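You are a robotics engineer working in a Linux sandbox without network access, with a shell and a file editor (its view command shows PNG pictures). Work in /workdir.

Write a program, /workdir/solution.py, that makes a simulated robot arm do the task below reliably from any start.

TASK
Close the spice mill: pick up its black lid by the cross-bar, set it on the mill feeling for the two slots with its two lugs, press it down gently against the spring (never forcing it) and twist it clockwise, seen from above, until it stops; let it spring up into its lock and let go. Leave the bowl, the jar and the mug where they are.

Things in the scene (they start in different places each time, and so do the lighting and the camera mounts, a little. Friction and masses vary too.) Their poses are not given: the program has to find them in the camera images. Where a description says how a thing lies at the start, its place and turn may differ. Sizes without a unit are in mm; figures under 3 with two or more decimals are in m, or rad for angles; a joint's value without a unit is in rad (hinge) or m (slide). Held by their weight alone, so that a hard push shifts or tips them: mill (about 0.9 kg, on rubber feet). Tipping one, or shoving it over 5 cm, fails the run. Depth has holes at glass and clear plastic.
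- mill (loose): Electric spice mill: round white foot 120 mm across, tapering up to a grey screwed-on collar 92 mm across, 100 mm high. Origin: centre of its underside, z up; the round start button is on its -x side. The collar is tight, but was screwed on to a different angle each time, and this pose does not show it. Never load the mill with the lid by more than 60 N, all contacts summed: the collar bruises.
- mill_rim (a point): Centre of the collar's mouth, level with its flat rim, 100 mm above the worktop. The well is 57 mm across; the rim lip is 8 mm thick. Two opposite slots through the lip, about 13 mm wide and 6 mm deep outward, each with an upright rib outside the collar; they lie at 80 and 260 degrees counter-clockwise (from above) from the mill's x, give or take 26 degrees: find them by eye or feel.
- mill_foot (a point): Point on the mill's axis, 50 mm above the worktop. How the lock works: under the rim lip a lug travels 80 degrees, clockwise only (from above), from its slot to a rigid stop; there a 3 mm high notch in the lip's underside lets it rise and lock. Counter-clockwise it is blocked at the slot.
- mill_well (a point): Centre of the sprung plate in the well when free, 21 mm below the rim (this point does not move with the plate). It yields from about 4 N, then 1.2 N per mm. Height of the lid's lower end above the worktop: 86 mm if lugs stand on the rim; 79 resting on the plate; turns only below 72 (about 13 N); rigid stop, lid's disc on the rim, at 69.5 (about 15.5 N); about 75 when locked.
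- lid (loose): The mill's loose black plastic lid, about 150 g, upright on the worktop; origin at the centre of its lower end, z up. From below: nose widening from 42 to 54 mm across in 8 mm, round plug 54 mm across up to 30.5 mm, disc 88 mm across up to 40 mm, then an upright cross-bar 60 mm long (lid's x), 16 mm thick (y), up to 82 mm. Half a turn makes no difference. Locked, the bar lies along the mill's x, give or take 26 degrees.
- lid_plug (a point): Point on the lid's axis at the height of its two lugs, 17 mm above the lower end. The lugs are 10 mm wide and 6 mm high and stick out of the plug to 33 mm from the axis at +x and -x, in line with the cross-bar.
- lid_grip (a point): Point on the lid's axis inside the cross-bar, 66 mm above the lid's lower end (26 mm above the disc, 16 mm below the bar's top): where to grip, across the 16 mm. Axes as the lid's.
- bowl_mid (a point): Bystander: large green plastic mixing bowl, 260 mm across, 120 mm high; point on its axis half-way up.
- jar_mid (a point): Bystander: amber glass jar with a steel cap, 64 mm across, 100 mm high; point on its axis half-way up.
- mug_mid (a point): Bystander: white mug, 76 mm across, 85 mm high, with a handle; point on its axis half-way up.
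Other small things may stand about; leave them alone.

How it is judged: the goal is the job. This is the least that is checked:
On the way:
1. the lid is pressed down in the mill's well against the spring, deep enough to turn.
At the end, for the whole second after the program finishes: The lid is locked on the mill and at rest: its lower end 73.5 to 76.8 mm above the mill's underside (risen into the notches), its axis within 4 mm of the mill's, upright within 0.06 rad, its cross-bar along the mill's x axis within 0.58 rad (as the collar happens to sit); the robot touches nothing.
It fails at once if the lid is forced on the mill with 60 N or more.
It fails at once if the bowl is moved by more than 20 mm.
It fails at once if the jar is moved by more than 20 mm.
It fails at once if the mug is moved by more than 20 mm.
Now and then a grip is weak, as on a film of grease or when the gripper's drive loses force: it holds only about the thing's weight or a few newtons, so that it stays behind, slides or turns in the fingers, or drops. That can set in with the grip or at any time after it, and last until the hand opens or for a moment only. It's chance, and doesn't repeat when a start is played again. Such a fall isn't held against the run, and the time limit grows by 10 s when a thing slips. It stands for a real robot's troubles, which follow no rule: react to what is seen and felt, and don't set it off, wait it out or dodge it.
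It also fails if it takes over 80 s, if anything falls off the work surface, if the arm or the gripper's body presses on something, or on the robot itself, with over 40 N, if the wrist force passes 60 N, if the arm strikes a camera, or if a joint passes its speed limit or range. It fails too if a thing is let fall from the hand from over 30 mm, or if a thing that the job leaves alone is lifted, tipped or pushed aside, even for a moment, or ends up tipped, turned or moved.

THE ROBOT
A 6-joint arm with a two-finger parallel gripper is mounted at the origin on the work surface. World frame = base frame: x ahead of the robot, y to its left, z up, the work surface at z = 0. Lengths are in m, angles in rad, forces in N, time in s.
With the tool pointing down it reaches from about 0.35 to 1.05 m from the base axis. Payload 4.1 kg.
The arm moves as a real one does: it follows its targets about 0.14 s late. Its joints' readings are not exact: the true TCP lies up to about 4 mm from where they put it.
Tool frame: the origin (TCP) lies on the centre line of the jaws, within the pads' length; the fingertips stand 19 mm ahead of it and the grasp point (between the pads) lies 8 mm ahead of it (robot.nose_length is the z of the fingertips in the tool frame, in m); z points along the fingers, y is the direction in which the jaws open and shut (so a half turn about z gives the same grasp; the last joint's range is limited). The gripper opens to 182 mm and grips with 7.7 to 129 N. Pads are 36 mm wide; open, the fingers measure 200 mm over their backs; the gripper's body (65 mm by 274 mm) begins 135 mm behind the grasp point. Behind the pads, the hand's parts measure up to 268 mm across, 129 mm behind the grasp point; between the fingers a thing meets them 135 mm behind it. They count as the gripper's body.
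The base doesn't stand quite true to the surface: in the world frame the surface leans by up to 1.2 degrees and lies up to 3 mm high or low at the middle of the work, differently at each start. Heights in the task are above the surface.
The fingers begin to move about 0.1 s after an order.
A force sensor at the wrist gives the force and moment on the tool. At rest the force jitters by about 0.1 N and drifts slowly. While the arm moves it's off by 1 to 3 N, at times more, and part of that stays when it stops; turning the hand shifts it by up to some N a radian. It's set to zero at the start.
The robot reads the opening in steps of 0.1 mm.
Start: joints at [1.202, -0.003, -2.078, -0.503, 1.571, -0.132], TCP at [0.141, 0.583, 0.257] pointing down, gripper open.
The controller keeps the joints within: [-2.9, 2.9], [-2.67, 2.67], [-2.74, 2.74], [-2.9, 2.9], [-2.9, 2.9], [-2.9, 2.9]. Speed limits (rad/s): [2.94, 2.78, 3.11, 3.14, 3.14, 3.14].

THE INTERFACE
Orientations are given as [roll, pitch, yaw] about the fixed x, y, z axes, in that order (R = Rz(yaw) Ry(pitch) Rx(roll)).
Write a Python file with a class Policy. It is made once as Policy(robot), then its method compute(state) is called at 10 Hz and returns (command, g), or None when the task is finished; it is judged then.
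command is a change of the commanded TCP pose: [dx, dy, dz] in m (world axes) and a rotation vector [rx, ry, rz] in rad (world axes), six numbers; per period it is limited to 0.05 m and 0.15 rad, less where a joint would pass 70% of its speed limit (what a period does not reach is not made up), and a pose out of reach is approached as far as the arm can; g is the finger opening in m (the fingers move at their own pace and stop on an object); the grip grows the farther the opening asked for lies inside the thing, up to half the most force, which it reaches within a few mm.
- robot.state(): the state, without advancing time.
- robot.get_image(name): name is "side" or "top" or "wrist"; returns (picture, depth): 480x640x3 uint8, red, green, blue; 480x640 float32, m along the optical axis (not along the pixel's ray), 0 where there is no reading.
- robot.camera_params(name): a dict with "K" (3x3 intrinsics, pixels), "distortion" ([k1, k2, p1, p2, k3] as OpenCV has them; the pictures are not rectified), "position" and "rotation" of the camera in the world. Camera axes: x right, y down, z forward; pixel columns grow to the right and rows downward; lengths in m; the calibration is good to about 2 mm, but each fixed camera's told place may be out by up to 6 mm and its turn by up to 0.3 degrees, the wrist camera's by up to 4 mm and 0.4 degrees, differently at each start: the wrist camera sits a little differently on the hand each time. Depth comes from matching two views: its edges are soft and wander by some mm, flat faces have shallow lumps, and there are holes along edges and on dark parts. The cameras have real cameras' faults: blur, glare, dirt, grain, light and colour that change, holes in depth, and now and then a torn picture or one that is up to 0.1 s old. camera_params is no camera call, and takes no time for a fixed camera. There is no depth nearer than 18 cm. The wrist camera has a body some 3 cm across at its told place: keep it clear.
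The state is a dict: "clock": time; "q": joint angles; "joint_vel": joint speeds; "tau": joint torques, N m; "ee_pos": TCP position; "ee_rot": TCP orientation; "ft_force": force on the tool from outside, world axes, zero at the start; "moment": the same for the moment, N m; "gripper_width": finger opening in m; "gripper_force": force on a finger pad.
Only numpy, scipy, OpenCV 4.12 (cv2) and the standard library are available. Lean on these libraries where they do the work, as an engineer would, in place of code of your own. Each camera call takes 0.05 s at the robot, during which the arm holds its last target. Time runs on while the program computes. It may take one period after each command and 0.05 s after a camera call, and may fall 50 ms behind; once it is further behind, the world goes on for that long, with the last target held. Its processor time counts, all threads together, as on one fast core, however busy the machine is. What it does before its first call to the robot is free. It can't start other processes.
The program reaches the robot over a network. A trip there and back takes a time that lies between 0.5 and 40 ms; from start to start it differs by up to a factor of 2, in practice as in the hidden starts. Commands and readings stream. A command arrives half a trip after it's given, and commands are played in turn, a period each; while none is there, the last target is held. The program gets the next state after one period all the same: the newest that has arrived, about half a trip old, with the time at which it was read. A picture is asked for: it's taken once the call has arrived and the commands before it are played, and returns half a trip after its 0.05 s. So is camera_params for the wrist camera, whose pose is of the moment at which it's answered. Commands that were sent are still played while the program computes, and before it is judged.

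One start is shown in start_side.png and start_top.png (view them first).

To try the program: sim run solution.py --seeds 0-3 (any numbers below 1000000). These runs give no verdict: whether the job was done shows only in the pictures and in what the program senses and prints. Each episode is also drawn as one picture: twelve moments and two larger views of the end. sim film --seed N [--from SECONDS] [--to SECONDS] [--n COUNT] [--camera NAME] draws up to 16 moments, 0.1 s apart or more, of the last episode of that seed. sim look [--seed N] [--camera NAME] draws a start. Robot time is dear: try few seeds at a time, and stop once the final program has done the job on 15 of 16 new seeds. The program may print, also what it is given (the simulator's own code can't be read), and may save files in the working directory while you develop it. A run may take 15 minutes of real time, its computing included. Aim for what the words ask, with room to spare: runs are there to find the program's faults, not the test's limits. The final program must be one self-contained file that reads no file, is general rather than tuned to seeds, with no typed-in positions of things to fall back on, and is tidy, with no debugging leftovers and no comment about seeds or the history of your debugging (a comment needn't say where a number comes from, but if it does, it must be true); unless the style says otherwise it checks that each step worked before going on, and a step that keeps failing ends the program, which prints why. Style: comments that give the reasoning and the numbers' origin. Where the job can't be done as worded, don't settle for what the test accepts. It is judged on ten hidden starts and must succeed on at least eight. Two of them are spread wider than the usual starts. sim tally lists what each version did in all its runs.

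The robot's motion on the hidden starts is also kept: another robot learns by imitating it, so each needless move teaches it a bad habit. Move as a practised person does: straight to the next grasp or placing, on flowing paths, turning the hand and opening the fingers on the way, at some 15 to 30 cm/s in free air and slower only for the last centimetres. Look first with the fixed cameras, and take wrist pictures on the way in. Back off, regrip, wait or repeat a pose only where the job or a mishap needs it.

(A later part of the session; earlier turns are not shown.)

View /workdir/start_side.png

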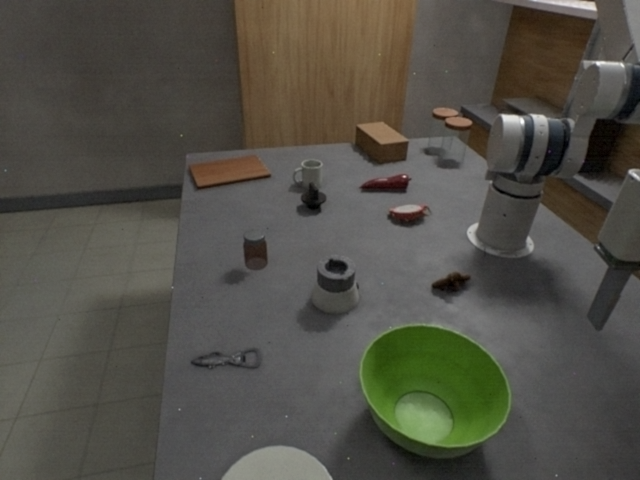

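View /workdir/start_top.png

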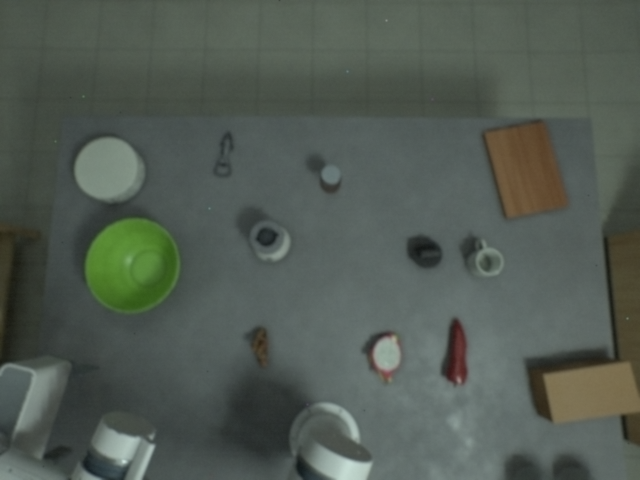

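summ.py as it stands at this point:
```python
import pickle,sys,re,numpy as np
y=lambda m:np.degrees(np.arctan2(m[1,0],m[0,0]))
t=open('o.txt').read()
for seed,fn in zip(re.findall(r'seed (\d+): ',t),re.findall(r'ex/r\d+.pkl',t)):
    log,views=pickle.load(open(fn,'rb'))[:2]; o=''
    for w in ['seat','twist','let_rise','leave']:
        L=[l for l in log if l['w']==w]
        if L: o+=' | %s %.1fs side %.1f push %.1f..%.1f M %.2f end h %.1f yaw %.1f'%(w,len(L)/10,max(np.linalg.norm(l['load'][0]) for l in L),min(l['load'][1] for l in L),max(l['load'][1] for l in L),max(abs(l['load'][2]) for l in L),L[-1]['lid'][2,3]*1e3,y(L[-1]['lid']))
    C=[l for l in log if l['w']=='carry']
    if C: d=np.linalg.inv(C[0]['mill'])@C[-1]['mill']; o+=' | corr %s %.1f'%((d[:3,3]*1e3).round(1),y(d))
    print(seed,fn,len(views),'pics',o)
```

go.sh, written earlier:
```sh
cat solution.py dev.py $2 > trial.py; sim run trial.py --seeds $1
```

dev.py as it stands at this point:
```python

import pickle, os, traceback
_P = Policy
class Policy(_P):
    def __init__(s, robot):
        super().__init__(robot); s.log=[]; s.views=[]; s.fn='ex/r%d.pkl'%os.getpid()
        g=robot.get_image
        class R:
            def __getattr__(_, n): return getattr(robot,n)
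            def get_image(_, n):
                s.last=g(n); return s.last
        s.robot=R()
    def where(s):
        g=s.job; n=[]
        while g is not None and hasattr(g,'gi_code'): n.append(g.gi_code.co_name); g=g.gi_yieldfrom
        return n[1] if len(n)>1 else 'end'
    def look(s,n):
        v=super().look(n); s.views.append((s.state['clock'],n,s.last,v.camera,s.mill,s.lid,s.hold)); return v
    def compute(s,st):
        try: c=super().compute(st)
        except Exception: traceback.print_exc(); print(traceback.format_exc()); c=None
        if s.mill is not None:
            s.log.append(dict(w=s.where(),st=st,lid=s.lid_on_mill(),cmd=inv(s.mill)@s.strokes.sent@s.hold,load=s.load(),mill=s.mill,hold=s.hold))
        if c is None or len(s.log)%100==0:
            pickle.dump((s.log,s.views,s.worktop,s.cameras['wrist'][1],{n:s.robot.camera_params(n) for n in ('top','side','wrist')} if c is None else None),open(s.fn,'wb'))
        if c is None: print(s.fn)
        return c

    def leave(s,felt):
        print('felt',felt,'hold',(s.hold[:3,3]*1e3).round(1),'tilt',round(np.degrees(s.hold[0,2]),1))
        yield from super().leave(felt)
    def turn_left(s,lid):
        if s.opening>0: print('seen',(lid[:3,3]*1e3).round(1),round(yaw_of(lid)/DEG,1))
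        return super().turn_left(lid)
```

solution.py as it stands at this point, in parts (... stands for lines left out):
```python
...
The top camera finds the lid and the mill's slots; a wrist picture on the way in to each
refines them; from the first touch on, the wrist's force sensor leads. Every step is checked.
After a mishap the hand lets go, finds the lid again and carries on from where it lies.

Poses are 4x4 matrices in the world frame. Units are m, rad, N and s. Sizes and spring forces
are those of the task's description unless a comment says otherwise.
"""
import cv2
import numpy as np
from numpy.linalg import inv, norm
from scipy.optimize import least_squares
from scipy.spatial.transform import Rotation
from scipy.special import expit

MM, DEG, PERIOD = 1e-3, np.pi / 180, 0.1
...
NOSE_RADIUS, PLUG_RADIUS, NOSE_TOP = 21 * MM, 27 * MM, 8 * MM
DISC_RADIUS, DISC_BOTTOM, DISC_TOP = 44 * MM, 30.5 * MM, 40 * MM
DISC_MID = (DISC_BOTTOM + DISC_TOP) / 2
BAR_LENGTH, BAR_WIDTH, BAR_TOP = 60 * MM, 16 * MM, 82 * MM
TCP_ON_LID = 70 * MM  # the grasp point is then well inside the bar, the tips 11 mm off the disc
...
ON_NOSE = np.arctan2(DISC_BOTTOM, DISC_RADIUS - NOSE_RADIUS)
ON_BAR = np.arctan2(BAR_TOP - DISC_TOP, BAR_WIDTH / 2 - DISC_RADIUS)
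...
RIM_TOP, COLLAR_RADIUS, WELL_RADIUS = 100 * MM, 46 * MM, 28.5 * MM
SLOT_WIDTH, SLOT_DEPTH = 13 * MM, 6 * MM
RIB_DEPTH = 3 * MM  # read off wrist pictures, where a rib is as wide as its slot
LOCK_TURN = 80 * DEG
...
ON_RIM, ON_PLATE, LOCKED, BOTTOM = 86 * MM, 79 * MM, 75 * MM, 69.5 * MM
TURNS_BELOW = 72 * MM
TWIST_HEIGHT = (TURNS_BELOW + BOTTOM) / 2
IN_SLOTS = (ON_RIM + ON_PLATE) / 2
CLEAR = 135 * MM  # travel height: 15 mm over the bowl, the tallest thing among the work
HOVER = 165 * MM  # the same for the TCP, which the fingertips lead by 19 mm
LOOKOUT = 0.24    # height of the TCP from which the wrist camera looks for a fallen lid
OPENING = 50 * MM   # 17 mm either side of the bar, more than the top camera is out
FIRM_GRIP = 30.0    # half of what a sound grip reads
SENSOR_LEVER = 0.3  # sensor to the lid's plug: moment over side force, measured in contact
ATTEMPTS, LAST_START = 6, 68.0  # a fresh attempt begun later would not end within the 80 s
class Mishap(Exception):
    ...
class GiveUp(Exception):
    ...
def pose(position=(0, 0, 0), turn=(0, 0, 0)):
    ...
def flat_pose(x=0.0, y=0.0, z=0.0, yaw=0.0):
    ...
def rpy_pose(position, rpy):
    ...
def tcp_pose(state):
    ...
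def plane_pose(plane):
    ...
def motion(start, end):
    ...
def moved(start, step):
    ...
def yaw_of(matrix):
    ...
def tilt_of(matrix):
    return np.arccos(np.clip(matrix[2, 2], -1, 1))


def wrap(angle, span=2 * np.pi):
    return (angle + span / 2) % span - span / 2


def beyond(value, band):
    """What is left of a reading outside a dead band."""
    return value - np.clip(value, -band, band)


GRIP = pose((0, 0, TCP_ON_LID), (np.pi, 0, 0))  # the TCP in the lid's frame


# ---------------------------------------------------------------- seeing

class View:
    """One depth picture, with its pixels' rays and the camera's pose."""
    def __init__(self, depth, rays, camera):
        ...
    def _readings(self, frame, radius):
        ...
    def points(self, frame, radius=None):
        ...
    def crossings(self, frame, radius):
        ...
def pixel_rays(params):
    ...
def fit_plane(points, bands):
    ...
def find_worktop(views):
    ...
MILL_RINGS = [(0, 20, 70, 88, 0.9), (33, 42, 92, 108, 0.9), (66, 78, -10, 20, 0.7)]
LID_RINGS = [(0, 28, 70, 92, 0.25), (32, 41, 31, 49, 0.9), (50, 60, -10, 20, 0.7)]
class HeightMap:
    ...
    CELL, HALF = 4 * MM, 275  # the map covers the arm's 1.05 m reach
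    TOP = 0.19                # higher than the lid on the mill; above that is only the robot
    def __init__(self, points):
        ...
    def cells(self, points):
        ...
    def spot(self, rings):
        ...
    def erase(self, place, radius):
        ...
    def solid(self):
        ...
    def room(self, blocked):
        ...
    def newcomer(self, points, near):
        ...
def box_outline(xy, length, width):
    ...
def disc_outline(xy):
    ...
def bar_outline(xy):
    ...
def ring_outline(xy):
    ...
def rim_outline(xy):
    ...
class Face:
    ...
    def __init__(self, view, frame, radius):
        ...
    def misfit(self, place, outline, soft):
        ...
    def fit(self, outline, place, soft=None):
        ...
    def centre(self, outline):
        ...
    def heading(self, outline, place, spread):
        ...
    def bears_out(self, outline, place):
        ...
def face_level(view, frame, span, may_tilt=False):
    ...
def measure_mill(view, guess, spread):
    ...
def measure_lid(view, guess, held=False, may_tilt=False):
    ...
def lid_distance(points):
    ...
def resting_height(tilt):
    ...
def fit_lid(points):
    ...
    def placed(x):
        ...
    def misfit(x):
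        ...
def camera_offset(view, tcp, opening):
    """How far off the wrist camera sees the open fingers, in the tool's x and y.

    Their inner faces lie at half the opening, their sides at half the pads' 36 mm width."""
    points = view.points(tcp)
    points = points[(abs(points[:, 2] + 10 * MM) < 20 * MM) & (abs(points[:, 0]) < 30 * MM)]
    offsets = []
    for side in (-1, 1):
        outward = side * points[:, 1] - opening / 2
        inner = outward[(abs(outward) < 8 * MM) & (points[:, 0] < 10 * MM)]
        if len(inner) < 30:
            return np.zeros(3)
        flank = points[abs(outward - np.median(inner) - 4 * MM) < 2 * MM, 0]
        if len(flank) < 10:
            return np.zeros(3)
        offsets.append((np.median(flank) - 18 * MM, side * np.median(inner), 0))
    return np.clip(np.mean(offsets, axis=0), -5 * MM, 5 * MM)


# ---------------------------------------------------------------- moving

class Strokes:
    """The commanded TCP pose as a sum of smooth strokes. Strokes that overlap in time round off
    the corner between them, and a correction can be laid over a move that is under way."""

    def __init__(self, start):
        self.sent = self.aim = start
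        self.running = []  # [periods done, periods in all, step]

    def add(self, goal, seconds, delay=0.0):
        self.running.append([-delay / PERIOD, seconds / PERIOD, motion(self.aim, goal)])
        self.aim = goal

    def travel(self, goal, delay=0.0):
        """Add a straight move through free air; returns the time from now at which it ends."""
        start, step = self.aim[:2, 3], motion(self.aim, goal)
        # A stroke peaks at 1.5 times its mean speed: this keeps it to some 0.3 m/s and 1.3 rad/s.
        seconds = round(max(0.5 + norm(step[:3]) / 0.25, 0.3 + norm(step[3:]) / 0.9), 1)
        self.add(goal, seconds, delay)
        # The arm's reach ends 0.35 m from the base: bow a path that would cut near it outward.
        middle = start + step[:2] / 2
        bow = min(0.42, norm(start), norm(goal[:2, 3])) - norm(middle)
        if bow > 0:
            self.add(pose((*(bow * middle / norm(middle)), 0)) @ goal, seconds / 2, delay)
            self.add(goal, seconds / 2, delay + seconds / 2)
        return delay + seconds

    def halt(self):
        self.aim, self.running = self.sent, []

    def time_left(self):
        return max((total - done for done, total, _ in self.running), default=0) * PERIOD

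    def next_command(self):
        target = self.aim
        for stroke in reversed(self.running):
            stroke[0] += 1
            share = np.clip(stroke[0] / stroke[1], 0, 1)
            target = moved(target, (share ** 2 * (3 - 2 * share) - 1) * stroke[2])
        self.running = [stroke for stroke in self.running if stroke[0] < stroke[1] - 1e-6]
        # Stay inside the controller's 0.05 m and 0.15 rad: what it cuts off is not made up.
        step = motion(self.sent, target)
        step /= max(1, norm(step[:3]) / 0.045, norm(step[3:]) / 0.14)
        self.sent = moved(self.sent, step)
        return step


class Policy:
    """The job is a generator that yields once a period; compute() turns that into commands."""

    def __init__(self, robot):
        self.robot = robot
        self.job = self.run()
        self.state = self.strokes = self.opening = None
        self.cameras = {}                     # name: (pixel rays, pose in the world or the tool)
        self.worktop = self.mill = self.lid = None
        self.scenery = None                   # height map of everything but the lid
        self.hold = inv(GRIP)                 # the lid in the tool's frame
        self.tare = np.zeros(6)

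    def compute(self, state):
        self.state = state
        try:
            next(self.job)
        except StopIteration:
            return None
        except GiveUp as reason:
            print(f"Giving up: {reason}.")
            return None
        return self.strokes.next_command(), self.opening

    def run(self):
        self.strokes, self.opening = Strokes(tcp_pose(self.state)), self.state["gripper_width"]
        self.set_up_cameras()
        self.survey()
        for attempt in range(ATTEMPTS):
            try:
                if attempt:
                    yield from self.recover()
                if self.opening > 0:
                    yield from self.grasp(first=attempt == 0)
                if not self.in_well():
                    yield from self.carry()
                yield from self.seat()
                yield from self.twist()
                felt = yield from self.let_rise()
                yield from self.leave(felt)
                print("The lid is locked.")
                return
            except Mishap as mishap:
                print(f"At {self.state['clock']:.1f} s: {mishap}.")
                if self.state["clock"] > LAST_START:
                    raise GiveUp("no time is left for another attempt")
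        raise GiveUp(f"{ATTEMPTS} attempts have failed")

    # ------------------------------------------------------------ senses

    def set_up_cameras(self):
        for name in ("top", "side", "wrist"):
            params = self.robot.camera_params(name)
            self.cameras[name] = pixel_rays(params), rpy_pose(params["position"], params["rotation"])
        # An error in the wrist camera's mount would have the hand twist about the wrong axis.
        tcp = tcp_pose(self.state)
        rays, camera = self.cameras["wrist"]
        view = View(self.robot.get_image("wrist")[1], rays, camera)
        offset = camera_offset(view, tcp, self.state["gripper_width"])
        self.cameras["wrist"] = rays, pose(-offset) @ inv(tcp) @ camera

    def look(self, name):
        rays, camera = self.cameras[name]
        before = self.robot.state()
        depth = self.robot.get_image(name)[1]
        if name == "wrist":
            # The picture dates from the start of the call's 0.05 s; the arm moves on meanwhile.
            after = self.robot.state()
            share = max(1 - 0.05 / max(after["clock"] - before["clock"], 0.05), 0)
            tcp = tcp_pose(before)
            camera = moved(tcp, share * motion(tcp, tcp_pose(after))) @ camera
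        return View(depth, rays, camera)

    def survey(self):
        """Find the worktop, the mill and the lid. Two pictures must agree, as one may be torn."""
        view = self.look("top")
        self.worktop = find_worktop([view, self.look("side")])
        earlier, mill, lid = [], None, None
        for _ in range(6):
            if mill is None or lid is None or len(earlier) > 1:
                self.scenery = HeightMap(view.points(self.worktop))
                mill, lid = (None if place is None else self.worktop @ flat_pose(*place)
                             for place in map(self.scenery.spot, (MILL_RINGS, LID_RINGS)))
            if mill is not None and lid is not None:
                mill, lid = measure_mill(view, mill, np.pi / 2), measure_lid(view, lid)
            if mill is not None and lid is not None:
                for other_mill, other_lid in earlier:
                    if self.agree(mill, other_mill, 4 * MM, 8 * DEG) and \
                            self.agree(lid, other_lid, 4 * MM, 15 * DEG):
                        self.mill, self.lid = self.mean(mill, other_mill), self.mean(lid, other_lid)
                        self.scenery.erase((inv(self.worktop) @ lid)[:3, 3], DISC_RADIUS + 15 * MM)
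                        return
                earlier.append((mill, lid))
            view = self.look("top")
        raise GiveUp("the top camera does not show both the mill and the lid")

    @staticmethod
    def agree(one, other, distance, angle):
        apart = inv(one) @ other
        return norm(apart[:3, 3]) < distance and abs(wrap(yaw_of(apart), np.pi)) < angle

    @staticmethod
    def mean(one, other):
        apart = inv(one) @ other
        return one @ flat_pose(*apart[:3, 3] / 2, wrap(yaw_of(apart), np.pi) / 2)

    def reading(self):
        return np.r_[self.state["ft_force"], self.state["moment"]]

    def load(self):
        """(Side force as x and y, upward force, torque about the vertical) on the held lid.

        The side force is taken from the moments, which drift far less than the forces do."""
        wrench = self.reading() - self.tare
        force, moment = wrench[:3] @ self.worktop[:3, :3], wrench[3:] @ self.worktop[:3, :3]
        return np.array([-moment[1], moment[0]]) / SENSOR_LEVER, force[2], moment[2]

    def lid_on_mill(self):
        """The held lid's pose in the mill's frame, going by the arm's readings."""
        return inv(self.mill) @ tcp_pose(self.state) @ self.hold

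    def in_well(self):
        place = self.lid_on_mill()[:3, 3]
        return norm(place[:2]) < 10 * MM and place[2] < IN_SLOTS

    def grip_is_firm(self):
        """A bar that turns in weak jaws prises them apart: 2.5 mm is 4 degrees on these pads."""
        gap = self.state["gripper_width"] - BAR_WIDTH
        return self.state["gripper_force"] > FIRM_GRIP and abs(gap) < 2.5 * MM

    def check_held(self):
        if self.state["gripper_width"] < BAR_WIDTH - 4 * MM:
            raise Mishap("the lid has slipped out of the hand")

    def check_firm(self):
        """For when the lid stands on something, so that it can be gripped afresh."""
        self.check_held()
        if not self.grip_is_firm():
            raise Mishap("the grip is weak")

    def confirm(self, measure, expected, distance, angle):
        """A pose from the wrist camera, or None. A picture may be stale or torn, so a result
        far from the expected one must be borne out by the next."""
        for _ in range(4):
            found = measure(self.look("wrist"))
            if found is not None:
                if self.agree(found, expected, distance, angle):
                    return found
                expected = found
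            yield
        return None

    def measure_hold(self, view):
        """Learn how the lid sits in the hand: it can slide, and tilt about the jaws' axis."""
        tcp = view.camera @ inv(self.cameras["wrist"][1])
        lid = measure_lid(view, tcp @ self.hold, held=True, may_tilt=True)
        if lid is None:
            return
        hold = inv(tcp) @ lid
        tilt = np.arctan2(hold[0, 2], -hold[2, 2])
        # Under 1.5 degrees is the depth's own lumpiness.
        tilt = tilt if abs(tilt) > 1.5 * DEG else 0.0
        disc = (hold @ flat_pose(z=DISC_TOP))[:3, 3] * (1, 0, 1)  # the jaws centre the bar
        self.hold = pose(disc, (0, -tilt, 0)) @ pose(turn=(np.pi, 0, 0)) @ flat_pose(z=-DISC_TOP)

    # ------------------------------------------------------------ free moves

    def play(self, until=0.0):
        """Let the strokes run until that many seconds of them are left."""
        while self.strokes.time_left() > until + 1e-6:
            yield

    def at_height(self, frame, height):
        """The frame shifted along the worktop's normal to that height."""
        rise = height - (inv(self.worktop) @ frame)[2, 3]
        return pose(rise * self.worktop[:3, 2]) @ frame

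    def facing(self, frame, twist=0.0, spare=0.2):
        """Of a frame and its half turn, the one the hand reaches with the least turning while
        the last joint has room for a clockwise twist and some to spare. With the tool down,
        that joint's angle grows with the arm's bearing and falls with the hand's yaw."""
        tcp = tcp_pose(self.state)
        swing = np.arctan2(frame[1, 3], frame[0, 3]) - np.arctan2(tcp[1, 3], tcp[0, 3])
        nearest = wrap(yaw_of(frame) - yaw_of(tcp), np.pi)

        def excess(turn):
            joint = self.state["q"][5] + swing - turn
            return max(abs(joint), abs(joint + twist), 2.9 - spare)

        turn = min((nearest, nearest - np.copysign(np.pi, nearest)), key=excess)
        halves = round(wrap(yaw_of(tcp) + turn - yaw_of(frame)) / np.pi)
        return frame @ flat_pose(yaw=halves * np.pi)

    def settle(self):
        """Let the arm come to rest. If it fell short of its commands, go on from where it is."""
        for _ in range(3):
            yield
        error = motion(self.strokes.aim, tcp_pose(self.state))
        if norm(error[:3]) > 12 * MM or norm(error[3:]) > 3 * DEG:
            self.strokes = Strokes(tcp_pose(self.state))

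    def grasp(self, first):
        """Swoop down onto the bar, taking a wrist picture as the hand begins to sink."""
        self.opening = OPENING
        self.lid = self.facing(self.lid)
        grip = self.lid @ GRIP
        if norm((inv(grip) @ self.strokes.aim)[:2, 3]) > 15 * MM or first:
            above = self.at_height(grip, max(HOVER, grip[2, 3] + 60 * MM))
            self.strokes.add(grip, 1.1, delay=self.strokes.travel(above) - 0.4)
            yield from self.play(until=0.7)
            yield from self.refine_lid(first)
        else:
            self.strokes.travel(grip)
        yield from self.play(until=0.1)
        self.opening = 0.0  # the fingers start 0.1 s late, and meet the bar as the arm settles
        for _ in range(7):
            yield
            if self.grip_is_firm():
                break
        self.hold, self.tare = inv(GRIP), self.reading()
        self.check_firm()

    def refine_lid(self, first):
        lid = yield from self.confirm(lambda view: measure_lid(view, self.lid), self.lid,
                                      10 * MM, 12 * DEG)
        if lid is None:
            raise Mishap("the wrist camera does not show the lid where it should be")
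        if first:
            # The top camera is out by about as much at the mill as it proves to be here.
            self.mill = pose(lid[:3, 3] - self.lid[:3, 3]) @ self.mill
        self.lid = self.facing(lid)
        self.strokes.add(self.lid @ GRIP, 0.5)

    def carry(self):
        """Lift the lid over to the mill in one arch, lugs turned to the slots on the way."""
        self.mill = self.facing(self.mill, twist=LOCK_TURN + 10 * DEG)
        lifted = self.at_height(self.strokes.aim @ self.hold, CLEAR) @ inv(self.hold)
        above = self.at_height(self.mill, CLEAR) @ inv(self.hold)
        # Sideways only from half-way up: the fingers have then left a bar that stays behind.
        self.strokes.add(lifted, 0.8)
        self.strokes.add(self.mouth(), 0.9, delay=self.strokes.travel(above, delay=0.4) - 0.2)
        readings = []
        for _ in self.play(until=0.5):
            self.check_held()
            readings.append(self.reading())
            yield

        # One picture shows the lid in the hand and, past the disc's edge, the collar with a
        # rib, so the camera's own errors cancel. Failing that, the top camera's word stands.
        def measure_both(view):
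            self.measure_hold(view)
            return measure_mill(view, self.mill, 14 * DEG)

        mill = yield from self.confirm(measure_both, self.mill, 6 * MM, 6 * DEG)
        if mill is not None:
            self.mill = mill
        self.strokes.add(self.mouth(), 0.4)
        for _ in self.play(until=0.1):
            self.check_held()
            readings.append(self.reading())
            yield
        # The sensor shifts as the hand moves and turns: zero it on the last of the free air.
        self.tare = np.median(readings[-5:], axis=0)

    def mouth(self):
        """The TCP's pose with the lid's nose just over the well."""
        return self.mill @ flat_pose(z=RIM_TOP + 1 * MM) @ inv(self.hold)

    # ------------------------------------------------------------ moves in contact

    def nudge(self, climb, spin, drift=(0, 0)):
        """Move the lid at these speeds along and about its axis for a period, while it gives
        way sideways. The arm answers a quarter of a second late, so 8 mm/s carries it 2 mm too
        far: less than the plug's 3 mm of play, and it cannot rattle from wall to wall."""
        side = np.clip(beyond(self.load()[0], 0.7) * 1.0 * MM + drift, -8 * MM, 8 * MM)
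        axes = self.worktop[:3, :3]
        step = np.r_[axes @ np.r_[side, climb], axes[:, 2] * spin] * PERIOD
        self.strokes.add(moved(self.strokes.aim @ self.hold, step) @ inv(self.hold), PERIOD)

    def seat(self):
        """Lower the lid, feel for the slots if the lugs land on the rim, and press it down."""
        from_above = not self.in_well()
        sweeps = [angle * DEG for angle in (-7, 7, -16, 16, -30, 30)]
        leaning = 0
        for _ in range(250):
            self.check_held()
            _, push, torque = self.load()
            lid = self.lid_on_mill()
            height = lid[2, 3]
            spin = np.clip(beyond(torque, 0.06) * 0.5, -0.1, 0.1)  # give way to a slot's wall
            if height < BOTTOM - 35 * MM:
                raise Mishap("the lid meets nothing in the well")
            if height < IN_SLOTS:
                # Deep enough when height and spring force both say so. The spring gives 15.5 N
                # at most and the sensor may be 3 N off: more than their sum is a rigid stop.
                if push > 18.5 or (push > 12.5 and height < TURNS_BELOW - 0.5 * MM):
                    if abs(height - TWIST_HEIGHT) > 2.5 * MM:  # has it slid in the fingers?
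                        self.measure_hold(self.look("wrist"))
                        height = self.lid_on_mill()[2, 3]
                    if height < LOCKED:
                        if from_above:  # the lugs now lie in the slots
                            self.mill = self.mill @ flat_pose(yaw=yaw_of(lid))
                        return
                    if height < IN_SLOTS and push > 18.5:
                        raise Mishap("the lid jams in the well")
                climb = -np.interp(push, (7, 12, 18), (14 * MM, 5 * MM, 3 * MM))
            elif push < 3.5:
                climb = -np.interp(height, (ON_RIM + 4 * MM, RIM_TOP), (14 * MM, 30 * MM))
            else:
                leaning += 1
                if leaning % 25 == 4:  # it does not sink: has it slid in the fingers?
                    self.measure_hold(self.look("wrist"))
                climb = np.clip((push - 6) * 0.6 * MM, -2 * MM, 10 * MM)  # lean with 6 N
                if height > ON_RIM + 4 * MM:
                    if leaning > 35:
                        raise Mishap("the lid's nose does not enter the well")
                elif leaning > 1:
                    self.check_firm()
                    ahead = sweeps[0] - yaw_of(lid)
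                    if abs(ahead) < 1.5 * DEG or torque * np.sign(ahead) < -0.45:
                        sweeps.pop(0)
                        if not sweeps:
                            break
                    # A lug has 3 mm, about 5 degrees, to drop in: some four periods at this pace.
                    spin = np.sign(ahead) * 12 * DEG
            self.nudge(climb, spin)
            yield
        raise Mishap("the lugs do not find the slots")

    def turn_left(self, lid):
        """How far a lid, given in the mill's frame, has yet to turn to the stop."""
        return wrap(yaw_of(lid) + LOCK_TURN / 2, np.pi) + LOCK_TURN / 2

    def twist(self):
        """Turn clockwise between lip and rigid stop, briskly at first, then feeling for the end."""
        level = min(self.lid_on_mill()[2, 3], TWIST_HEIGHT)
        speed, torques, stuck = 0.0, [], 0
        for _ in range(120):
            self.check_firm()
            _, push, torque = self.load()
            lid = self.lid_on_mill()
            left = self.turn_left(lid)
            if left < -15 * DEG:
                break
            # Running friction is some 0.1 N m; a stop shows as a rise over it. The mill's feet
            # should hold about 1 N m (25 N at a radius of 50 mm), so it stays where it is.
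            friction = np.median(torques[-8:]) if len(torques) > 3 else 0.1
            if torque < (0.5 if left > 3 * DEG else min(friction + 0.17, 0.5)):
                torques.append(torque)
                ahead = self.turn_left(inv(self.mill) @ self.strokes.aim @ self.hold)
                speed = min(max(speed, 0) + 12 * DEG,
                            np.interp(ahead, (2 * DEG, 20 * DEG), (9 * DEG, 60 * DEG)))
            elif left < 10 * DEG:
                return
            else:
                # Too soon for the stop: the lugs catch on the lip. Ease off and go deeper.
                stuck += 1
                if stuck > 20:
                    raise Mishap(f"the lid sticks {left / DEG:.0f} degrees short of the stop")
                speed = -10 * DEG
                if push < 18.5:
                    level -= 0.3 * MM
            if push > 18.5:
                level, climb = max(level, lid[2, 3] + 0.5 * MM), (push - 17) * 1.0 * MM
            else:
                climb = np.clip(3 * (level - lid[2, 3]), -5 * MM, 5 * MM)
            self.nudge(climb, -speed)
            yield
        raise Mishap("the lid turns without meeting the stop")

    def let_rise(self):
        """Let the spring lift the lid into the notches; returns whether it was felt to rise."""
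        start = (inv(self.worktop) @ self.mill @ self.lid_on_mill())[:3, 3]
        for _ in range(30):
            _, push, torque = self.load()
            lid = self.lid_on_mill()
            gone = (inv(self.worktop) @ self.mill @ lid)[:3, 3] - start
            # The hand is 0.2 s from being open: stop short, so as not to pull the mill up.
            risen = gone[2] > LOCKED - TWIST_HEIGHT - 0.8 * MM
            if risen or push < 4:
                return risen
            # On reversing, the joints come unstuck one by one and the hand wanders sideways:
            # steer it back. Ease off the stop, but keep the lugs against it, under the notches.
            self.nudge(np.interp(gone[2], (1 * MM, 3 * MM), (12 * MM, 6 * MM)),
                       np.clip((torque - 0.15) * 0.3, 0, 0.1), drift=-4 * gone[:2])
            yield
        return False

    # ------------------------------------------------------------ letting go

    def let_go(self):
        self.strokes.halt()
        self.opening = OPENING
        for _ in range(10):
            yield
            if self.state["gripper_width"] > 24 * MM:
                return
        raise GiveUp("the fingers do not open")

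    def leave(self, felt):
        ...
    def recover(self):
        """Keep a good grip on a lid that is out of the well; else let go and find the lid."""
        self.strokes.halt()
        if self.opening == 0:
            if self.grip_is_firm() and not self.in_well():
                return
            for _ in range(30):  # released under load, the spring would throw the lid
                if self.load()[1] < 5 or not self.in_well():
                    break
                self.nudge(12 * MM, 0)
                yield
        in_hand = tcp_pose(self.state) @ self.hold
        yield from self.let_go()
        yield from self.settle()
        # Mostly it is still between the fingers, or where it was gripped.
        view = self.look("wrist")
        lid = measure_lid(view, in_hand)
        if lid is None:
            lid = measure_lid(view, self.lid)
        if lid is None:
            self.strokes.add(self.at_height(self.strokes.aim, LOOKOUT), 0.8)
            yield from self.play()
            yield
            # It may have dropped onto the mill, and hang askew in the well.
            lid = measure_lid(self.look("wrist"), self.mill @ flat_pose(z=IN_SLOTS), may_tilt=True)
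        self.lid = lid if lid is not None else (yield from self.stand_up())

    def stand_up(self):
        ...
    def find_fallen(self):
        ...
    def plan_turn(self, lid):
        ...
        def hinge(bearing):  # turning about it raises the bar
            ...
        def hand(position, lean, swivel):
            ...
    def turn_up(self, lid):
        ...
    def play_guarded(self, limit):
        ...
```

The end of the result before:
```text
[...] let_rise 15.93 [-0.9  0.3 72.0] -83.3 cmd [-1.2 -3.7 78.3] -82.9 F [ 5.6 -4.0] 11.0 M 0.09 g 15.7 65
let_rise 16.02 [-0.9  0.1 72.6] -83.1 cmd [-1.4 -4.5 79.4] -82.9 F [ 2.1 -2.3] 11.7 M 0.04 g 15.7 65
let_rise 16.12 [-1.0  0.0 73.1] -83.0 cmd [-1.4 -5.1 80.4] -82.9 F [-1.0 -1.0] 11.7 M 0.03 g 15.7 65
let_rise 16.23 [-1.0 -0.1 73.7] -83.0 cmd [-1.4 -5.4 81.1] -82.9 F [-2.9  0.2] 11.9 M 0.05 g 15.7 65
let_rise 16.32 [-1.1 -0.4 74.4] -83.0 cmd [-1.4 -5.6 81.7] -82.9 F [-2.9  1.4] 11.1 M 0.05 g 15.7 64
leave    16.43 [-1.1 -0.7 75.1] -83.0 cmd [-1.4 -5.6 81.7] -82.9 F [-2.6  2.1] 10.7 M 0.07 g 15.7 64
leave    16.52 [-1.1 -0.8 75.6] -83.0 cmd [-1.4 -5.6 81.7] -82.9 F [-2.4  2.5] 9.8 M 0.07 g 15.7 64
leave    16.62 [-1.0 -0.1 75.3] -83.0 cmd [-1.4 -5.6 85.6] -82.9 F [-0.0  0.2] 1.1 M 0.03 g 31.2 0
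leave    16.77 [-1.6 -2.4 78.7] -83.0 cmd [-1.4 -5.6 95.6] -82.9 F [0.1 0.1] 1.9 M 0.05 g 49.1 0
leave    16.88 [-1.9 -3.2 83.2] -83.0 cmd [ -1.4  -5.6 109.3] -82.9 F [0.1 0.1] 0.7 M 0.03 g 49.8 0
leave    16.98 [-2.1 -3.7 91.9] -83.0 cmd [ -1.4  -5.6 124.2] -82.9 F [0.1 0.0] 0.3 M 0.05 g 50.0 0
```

```bash
cd /workdir; python3 - <<'E'
exec(open('ed.py').read())
between("    def survey(","    @staticmethod\n    def agree",'''    def survey(self):
        """Find the worktop, the mill and the lid. Two pictures must agree, as one may be torn.
        The top camera sees them best; the side camera steps in if it fails."""
        views = [self.look("top")]
        self.worktop = find_worktop([views[0], self.look("side")])
        self.scenery = HeightMap(views[0].points(self.worktop))

        def find(name, rings, measure, angle):
            found = []
            for index, camera in enumerate(["top"] * 6 + ["side"] * 3):
                if index == len(views):
                    views.append(self.look(camera))
                if index == 1 and found:
                    guess = found[0]
                else:
                    heights = HeightMap(views[index].points(self.worktop)) if index else self.scenery
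                    place = heights.spot(rings)
                    guess = None if place is None else self.worktop @ flat_pose(*place)
                thing = None if guess is None else measure(views[index], guess)
                if thing is not None:
                    for other in found:
                        if agree(thing, other, 5 * MM, angle):
                            return halfway(thing, other)
                    found.append(thing)
            raise GiveUp(f"the fixed cameras do not show the {name}")

        self.mill = find("mill", MILL_RINGS, partial(measure_mill, spread=np.pi / 2), 8 * DEG)
        self.lid = find("lid", LID_RINGS, measure_lid, 15 * DEG)
        self.scenery.erase((inv(self.worktop) @ self.lid)[:3, 3], DISC_RADIUS + 15 * MM)

''')
between("    @staticmethod\n    def agree","    def reading","")
rep("self.agree(","agree(")
rep("import cv2\n","from functools import partial\n\nimport cv2\n")
rep('''def beyond(''','''def agree(one, other, distance, angle):
    """Whether two poses are alike; half a turn makes no difference to the lid or the slots."""
    apart = inv(one) @ other
    return norm(apart[:3, 3]) < distance and abs(wrap(yaw_of(apart), np.pi)) < angle


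def halfway(one, other):
    apart = inv(one) @ other
    return one @ flat_pose(*apart[:3, 3] / 2, wrap(yaw_of(apart), np.pi) / 2)


def beyond(''')
rep('''        self.hold, self.tare = inv(GRIP), self.reading()
''','''        # The arm may have stopped a little short; the jaws square and centre the bar.
        self.hold = inv(GRIP)
        self.hold[:3, 3] = (inv(tcp_pose(self.state)) @ self.lid)[:3, 3] * (1, 0, 1)
        self.tare = self.reading()
''')
between("    def twist(","    # ------------------------------------------------------------ letting go",'''    def twist(self):
        """Turn clockwise between lip and rigid stop: gently until the lugs are under the lip,
        briskly from there, and slowly again to feel for the end."""
        level = min(self.lid_on_mill()[2, 3], TURNS_BELOW) - 0.4 * MM
        most_push = 16.5  # 1 N over the spring's most: beyond it the disc rubs on the rim
        speed, torques, stuck = 0.0, [], 0
        for _ in range(120):
            self.check_firm()
            _, push, torque = self.load()
            lid = self.lid_on_mill()
            left = turn_left(lid)
            ahead = turn_left(inv(self.mill) @ self.strokes.aim @ self.hold)  # as commanded
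            if left < -15 * DEG:
                break
            # Running friction is some 0.1 N m, and the stop shows as a rise over it. Half a N m
            # is 16 N on the lugs, which with the spring's load is half of what the collar bears.
            friction = np.median(torques[-8:]) if len(torques) > 3 else 0.1
            midway = 3 * DEG < left < LOCK_TURN - 6 * DEG
            if torque < min(friction + (0.3 if midway else 0.14), 0.5):
                torques.append(torque)
                pace = np.interp(ahead / DEG, (1, 19, 66, 74), (7, 60, 60, 16)) * DEG
                speed = min(max(speed, 0) + 14 * DEG, pace)
            else:
                # The commands run ahead of the arm: take that back before it winds up.
                speed = min(ahead - left, -0.3 * DEG) / PERIOD
                if left < 10 * DEG:
                    self.nudge(0, -speed)
                    yield
                    return
                # Too soon for the stop: the lugs catch on the lip, so go a little deeper.
                stuck += 1
                if stuck > 12:
                    raise Mishap(f"the lid sticks {left / DEG:.0f} degrees short of the stop")
                level, most_push = level - 0.4 * MM, most_push + 0.4
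            if push > most_push:
                level, climb = max(level, lid[2, 3] + 0.2 * MM), (push - most_push + 1) * 1.2 * MM
            else:
                climb = 3 * (level - lid[2, 3])
            self.nudge(np.clip(climb, -5 * MM, 15 * MM), -speed)
            yield
        raise Mishap("the lid turns without meeting the stop")

    def let_rise(self, distance):
        """Give way to the spring; returns whether it went on pushing for the whole distance."""
        start = (inv(self.worktop) @ self.mill @ self.lid_on_mill())[:3, 3]
        for _ in range(30):
            _, push, torque = self.load()
            gone = (inv(self.worktop) @ self.mill @ self.lid_on_mill())[:3, 3] - start
            if gone[2] > distance or push < 4:
                return gone[2] > distance
            # On reversing, the joints come unstuck one by one and the hand wanders sideways:
            # steer it back. Ease off the stop, but keep the lugs against it, under the notches.
            self.nudge(np.interp(gone[2], (1 * MM, 3 * MM), (12 * MM, 6 * MM)),
                       np.clip((torque - 0.2) * 0.2, 0, 0.1), drift=-4 * gone[:2])
            yield
        return False

''')
between("    def turn_left(","    def twist(","")
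rep("self.turn_left(","turn_left(")
rep('''GRIP = pose(''','''def turn_left(lid):
    """How far a lid, given in the mill's frame, has yet to turn to the stop."""
    return wrap(yaw_of(lid) + LOCK_TURN / 2, np.pi) + LOCK_TURN / 2


GRIP = pose(''')
rep('''                felt = yield from self.let_rise()
''','''                # The lip allows 2.5 mm of rise at most, a notch over 3 mm. The last bit is
                # made while the fingers start to open, so as not to pull the mill up.
                felt = yield from self.let_rise(3.2 * MM)
''')
between("            for _ in range(30):  # released","        in_hand =",'''            if self.state["gripper_width"] < BAR_WIDTH - 4 * MM:
                # The empty fingers may be on their way down onto the lid.
                self.strokes.add(pose((0, 0, 20 * MM)) @ self.strokes.aim, 0.2)
            elif self.in_well():
                # Released under load, the spring would throw the lid.
                yield from self.let_rise(ON_PLATE - BOTTOM)
''')
rep('''    def let_go(self):
        self.strokes.halt()
''','''    def let_go(self):
''')
save()
d=open('dev.py').read()
d=d[:d.index("    def turn_left")]+'''
_tl=turn_left
def turn_left(lid):
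    import sys
    if sys._getframe(1).f_code.co_name=='leave': print('seen',(lid[:3,3]*1e3).round(1),round(yaw_of(lid)/DEG,1))
    return _tl(lid)
'''
open('dev.py','w').write(d)
E
(bash go.sh 11-11 inj_c.py; bash go.sh 12-15) | tee o.txt; python3 summ.py
```

```text
seed 11: ran (16.22 s, 0.13 s of it while the program computed)
  peaks (forces smoothed over 0.04 s; joint_speed as a share of its limit): {'wrist_N': 49.17, 'joint_speed': 0.36}
  printed:
    At 6.6 s: the lid has slipped out of the hand.
    felt True hold [-2.5 -0.  72.8] tilt 0.0
    seen [-1.2 -1.1 76.2] -81.4
    The lid is locked.
    ex/r23022.pkl
seed 11 drawn, picture: /workdir/pics/film_27_11.png
1 run
seed 12: ran (15.33 s, 0.17 s of it while the program computed)
  peaks (forces smoothed over 0.04 s; joint_speed as a share of its limit): {'wrist_N': 15.97, 'joint_speed': 0.33}
  printed:
    felt True hold [ 0.1  0.  71.1] tilt 0.0
    seen [ 0.3 -1.4 75.7] -80.5
    The lid is locked.
    ex/r24008.pkl
seed 13: ran (15.63 s, 0.16 s of it while the program computed)
  peaks (forces smoothed over 0.04 s; joint_speed as a share of its limit): {'wrist_N': 15.88, 'joint_speed': 0.36}
  printed:
    felt True hold [ 0.5  0.  71.3] tilt 0.0
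    seen [-0.3  0.2 75.9] -82.6
    The lid is locked.
    ex/r24009.pkl
seed 14: ran (14.97 s, 0.15 s of it while the program computed)
  peaks (forces smoothed over 0.04 s; joint_speed as a share of its limit): {'wrist_N': 13.2, 'joint_speed': 0.33}
  printed:
    felt True hold [-0.2  0.  71. ] tilt 0.0
    seen [ 1.1  0.4 75.4] -82.4
    The lid is locked.
    ex/r24011.pkl
seed 15: ran (17.28 s, 0.16 s of it while the program computed)
  peaks (forces smoothed over 0.04 s; joint_speed as a share of its limit): {'wrist_N': 25.75, 'joint_speed': 0.33}
  printed:
    felt True hold [ 0.8  0.  70.6] tilt 0.0
    seen [ 0.2 -0.3 75.7] -82.3
    The lid is locked.
    ex/r24007.pkl
seed 12 drawn, picture: /workdir/pics/film_31_12.png
seed 13 drawn, picture: /workdir/pics/film_31_13.png
seed 14 drawn, picture: /workdir/pics/film_31_14.png
seed 15 drawn, picture: /workdir/pics/film_31_15.png
4 run
11 ex/r23022.pkl 10 pics  | seat 0.9s side 2.6 push 0.0..11.3 M 0.07 end h 70.6 yaw -0.5 | twist 3.0s side 19.7 push 7.9..43.7 M 0.34 end h 70.8 yaw -81.5 | let_rise 0.7s side 5.8 push 6.7..14.8 M 0.28 end h 73.5 yaw -81.0 | leave 0.9s side 2.0 push -3.7..6.1 M 0.05 end h 130.9 yaw -81.3 | corr [-0.  0.  0.] -0.0
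12 ex/r24008.pkl 6 pics  | seat 2.2s side 3.6 push -0.3..13.6 M 0.11 end h 71.7 yaw 0.4 | twist 2.7s side 4.5 push 13.1..15.7 M 0.25 end h 70.5 yaw -81.3 | let_rise 1.1s side 12.6 push 10.2..16.4 M 0.29 end h 73.6 yaw -81.0 | leave 0.9s side 4.9 push 0.8..9.6 M 0.12 end h 133.0 yaw -81.2 | corr [-2.2  1.6  1.8] 2.4
13 ex/r24009.pkl 6 pics  | seat 2.3s side 3.0 push -0.3..13.7 M 0.03 end h 71.6 yaw -0.0 | twist 2.9s side 4.5 push 14.1..18.0 M 0.19 end h 70.5 yaw -83.0 | let_rise 0.9s side 10.2 push 11.1..16.5 M 0.30 end h 73.6 yaw -83.1 | leave 0.9s side 5.4 push 0.9..10.0 M 0.06 end h 132.7 yaw -83.1 | corr [-3.4  0.8  0.4] -0.7
14 ex/r24011.pkl 7 pics  | seat 2.0s side 3.0 push -1.1..12.6 M 0.06 end h 72.0 yaw 0.0 | twist 3.1s side 2.7 push 12.5..14.6 M 0.36 end h 70.9 yaw -83.9 | let_rise 1.1s side 8.5 push 9.3..14.8 M 0.45 end h 73.8 yaw -83.6 | leave 0.9s side 5.8 push 0.1..8.8 M 0.12 end h 132.6 yaw -83.6 | corr [-2.   4.5  0.5] 3.6
15 ex/r24007.pkl 7 pics  | seat 2.1s side 2.9 push -0.4..13.3 M 0.03 end h 71.8 yaw 0.0 | twist 2.8s side 2.9 push 13.5..18.3 M 0.28 end h 70.6 yaw -82.2 | let_rise 1.0s side 12.3 push 10.7..26.5 M 0.37 end h 73.5 yaw -82.1 | leave 0.9s side 3.1 push 0.4..10.7 M 0.05 end h 133.3 yaw -81.7 | corr [6.5 0.9 0.1] -1.8
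```

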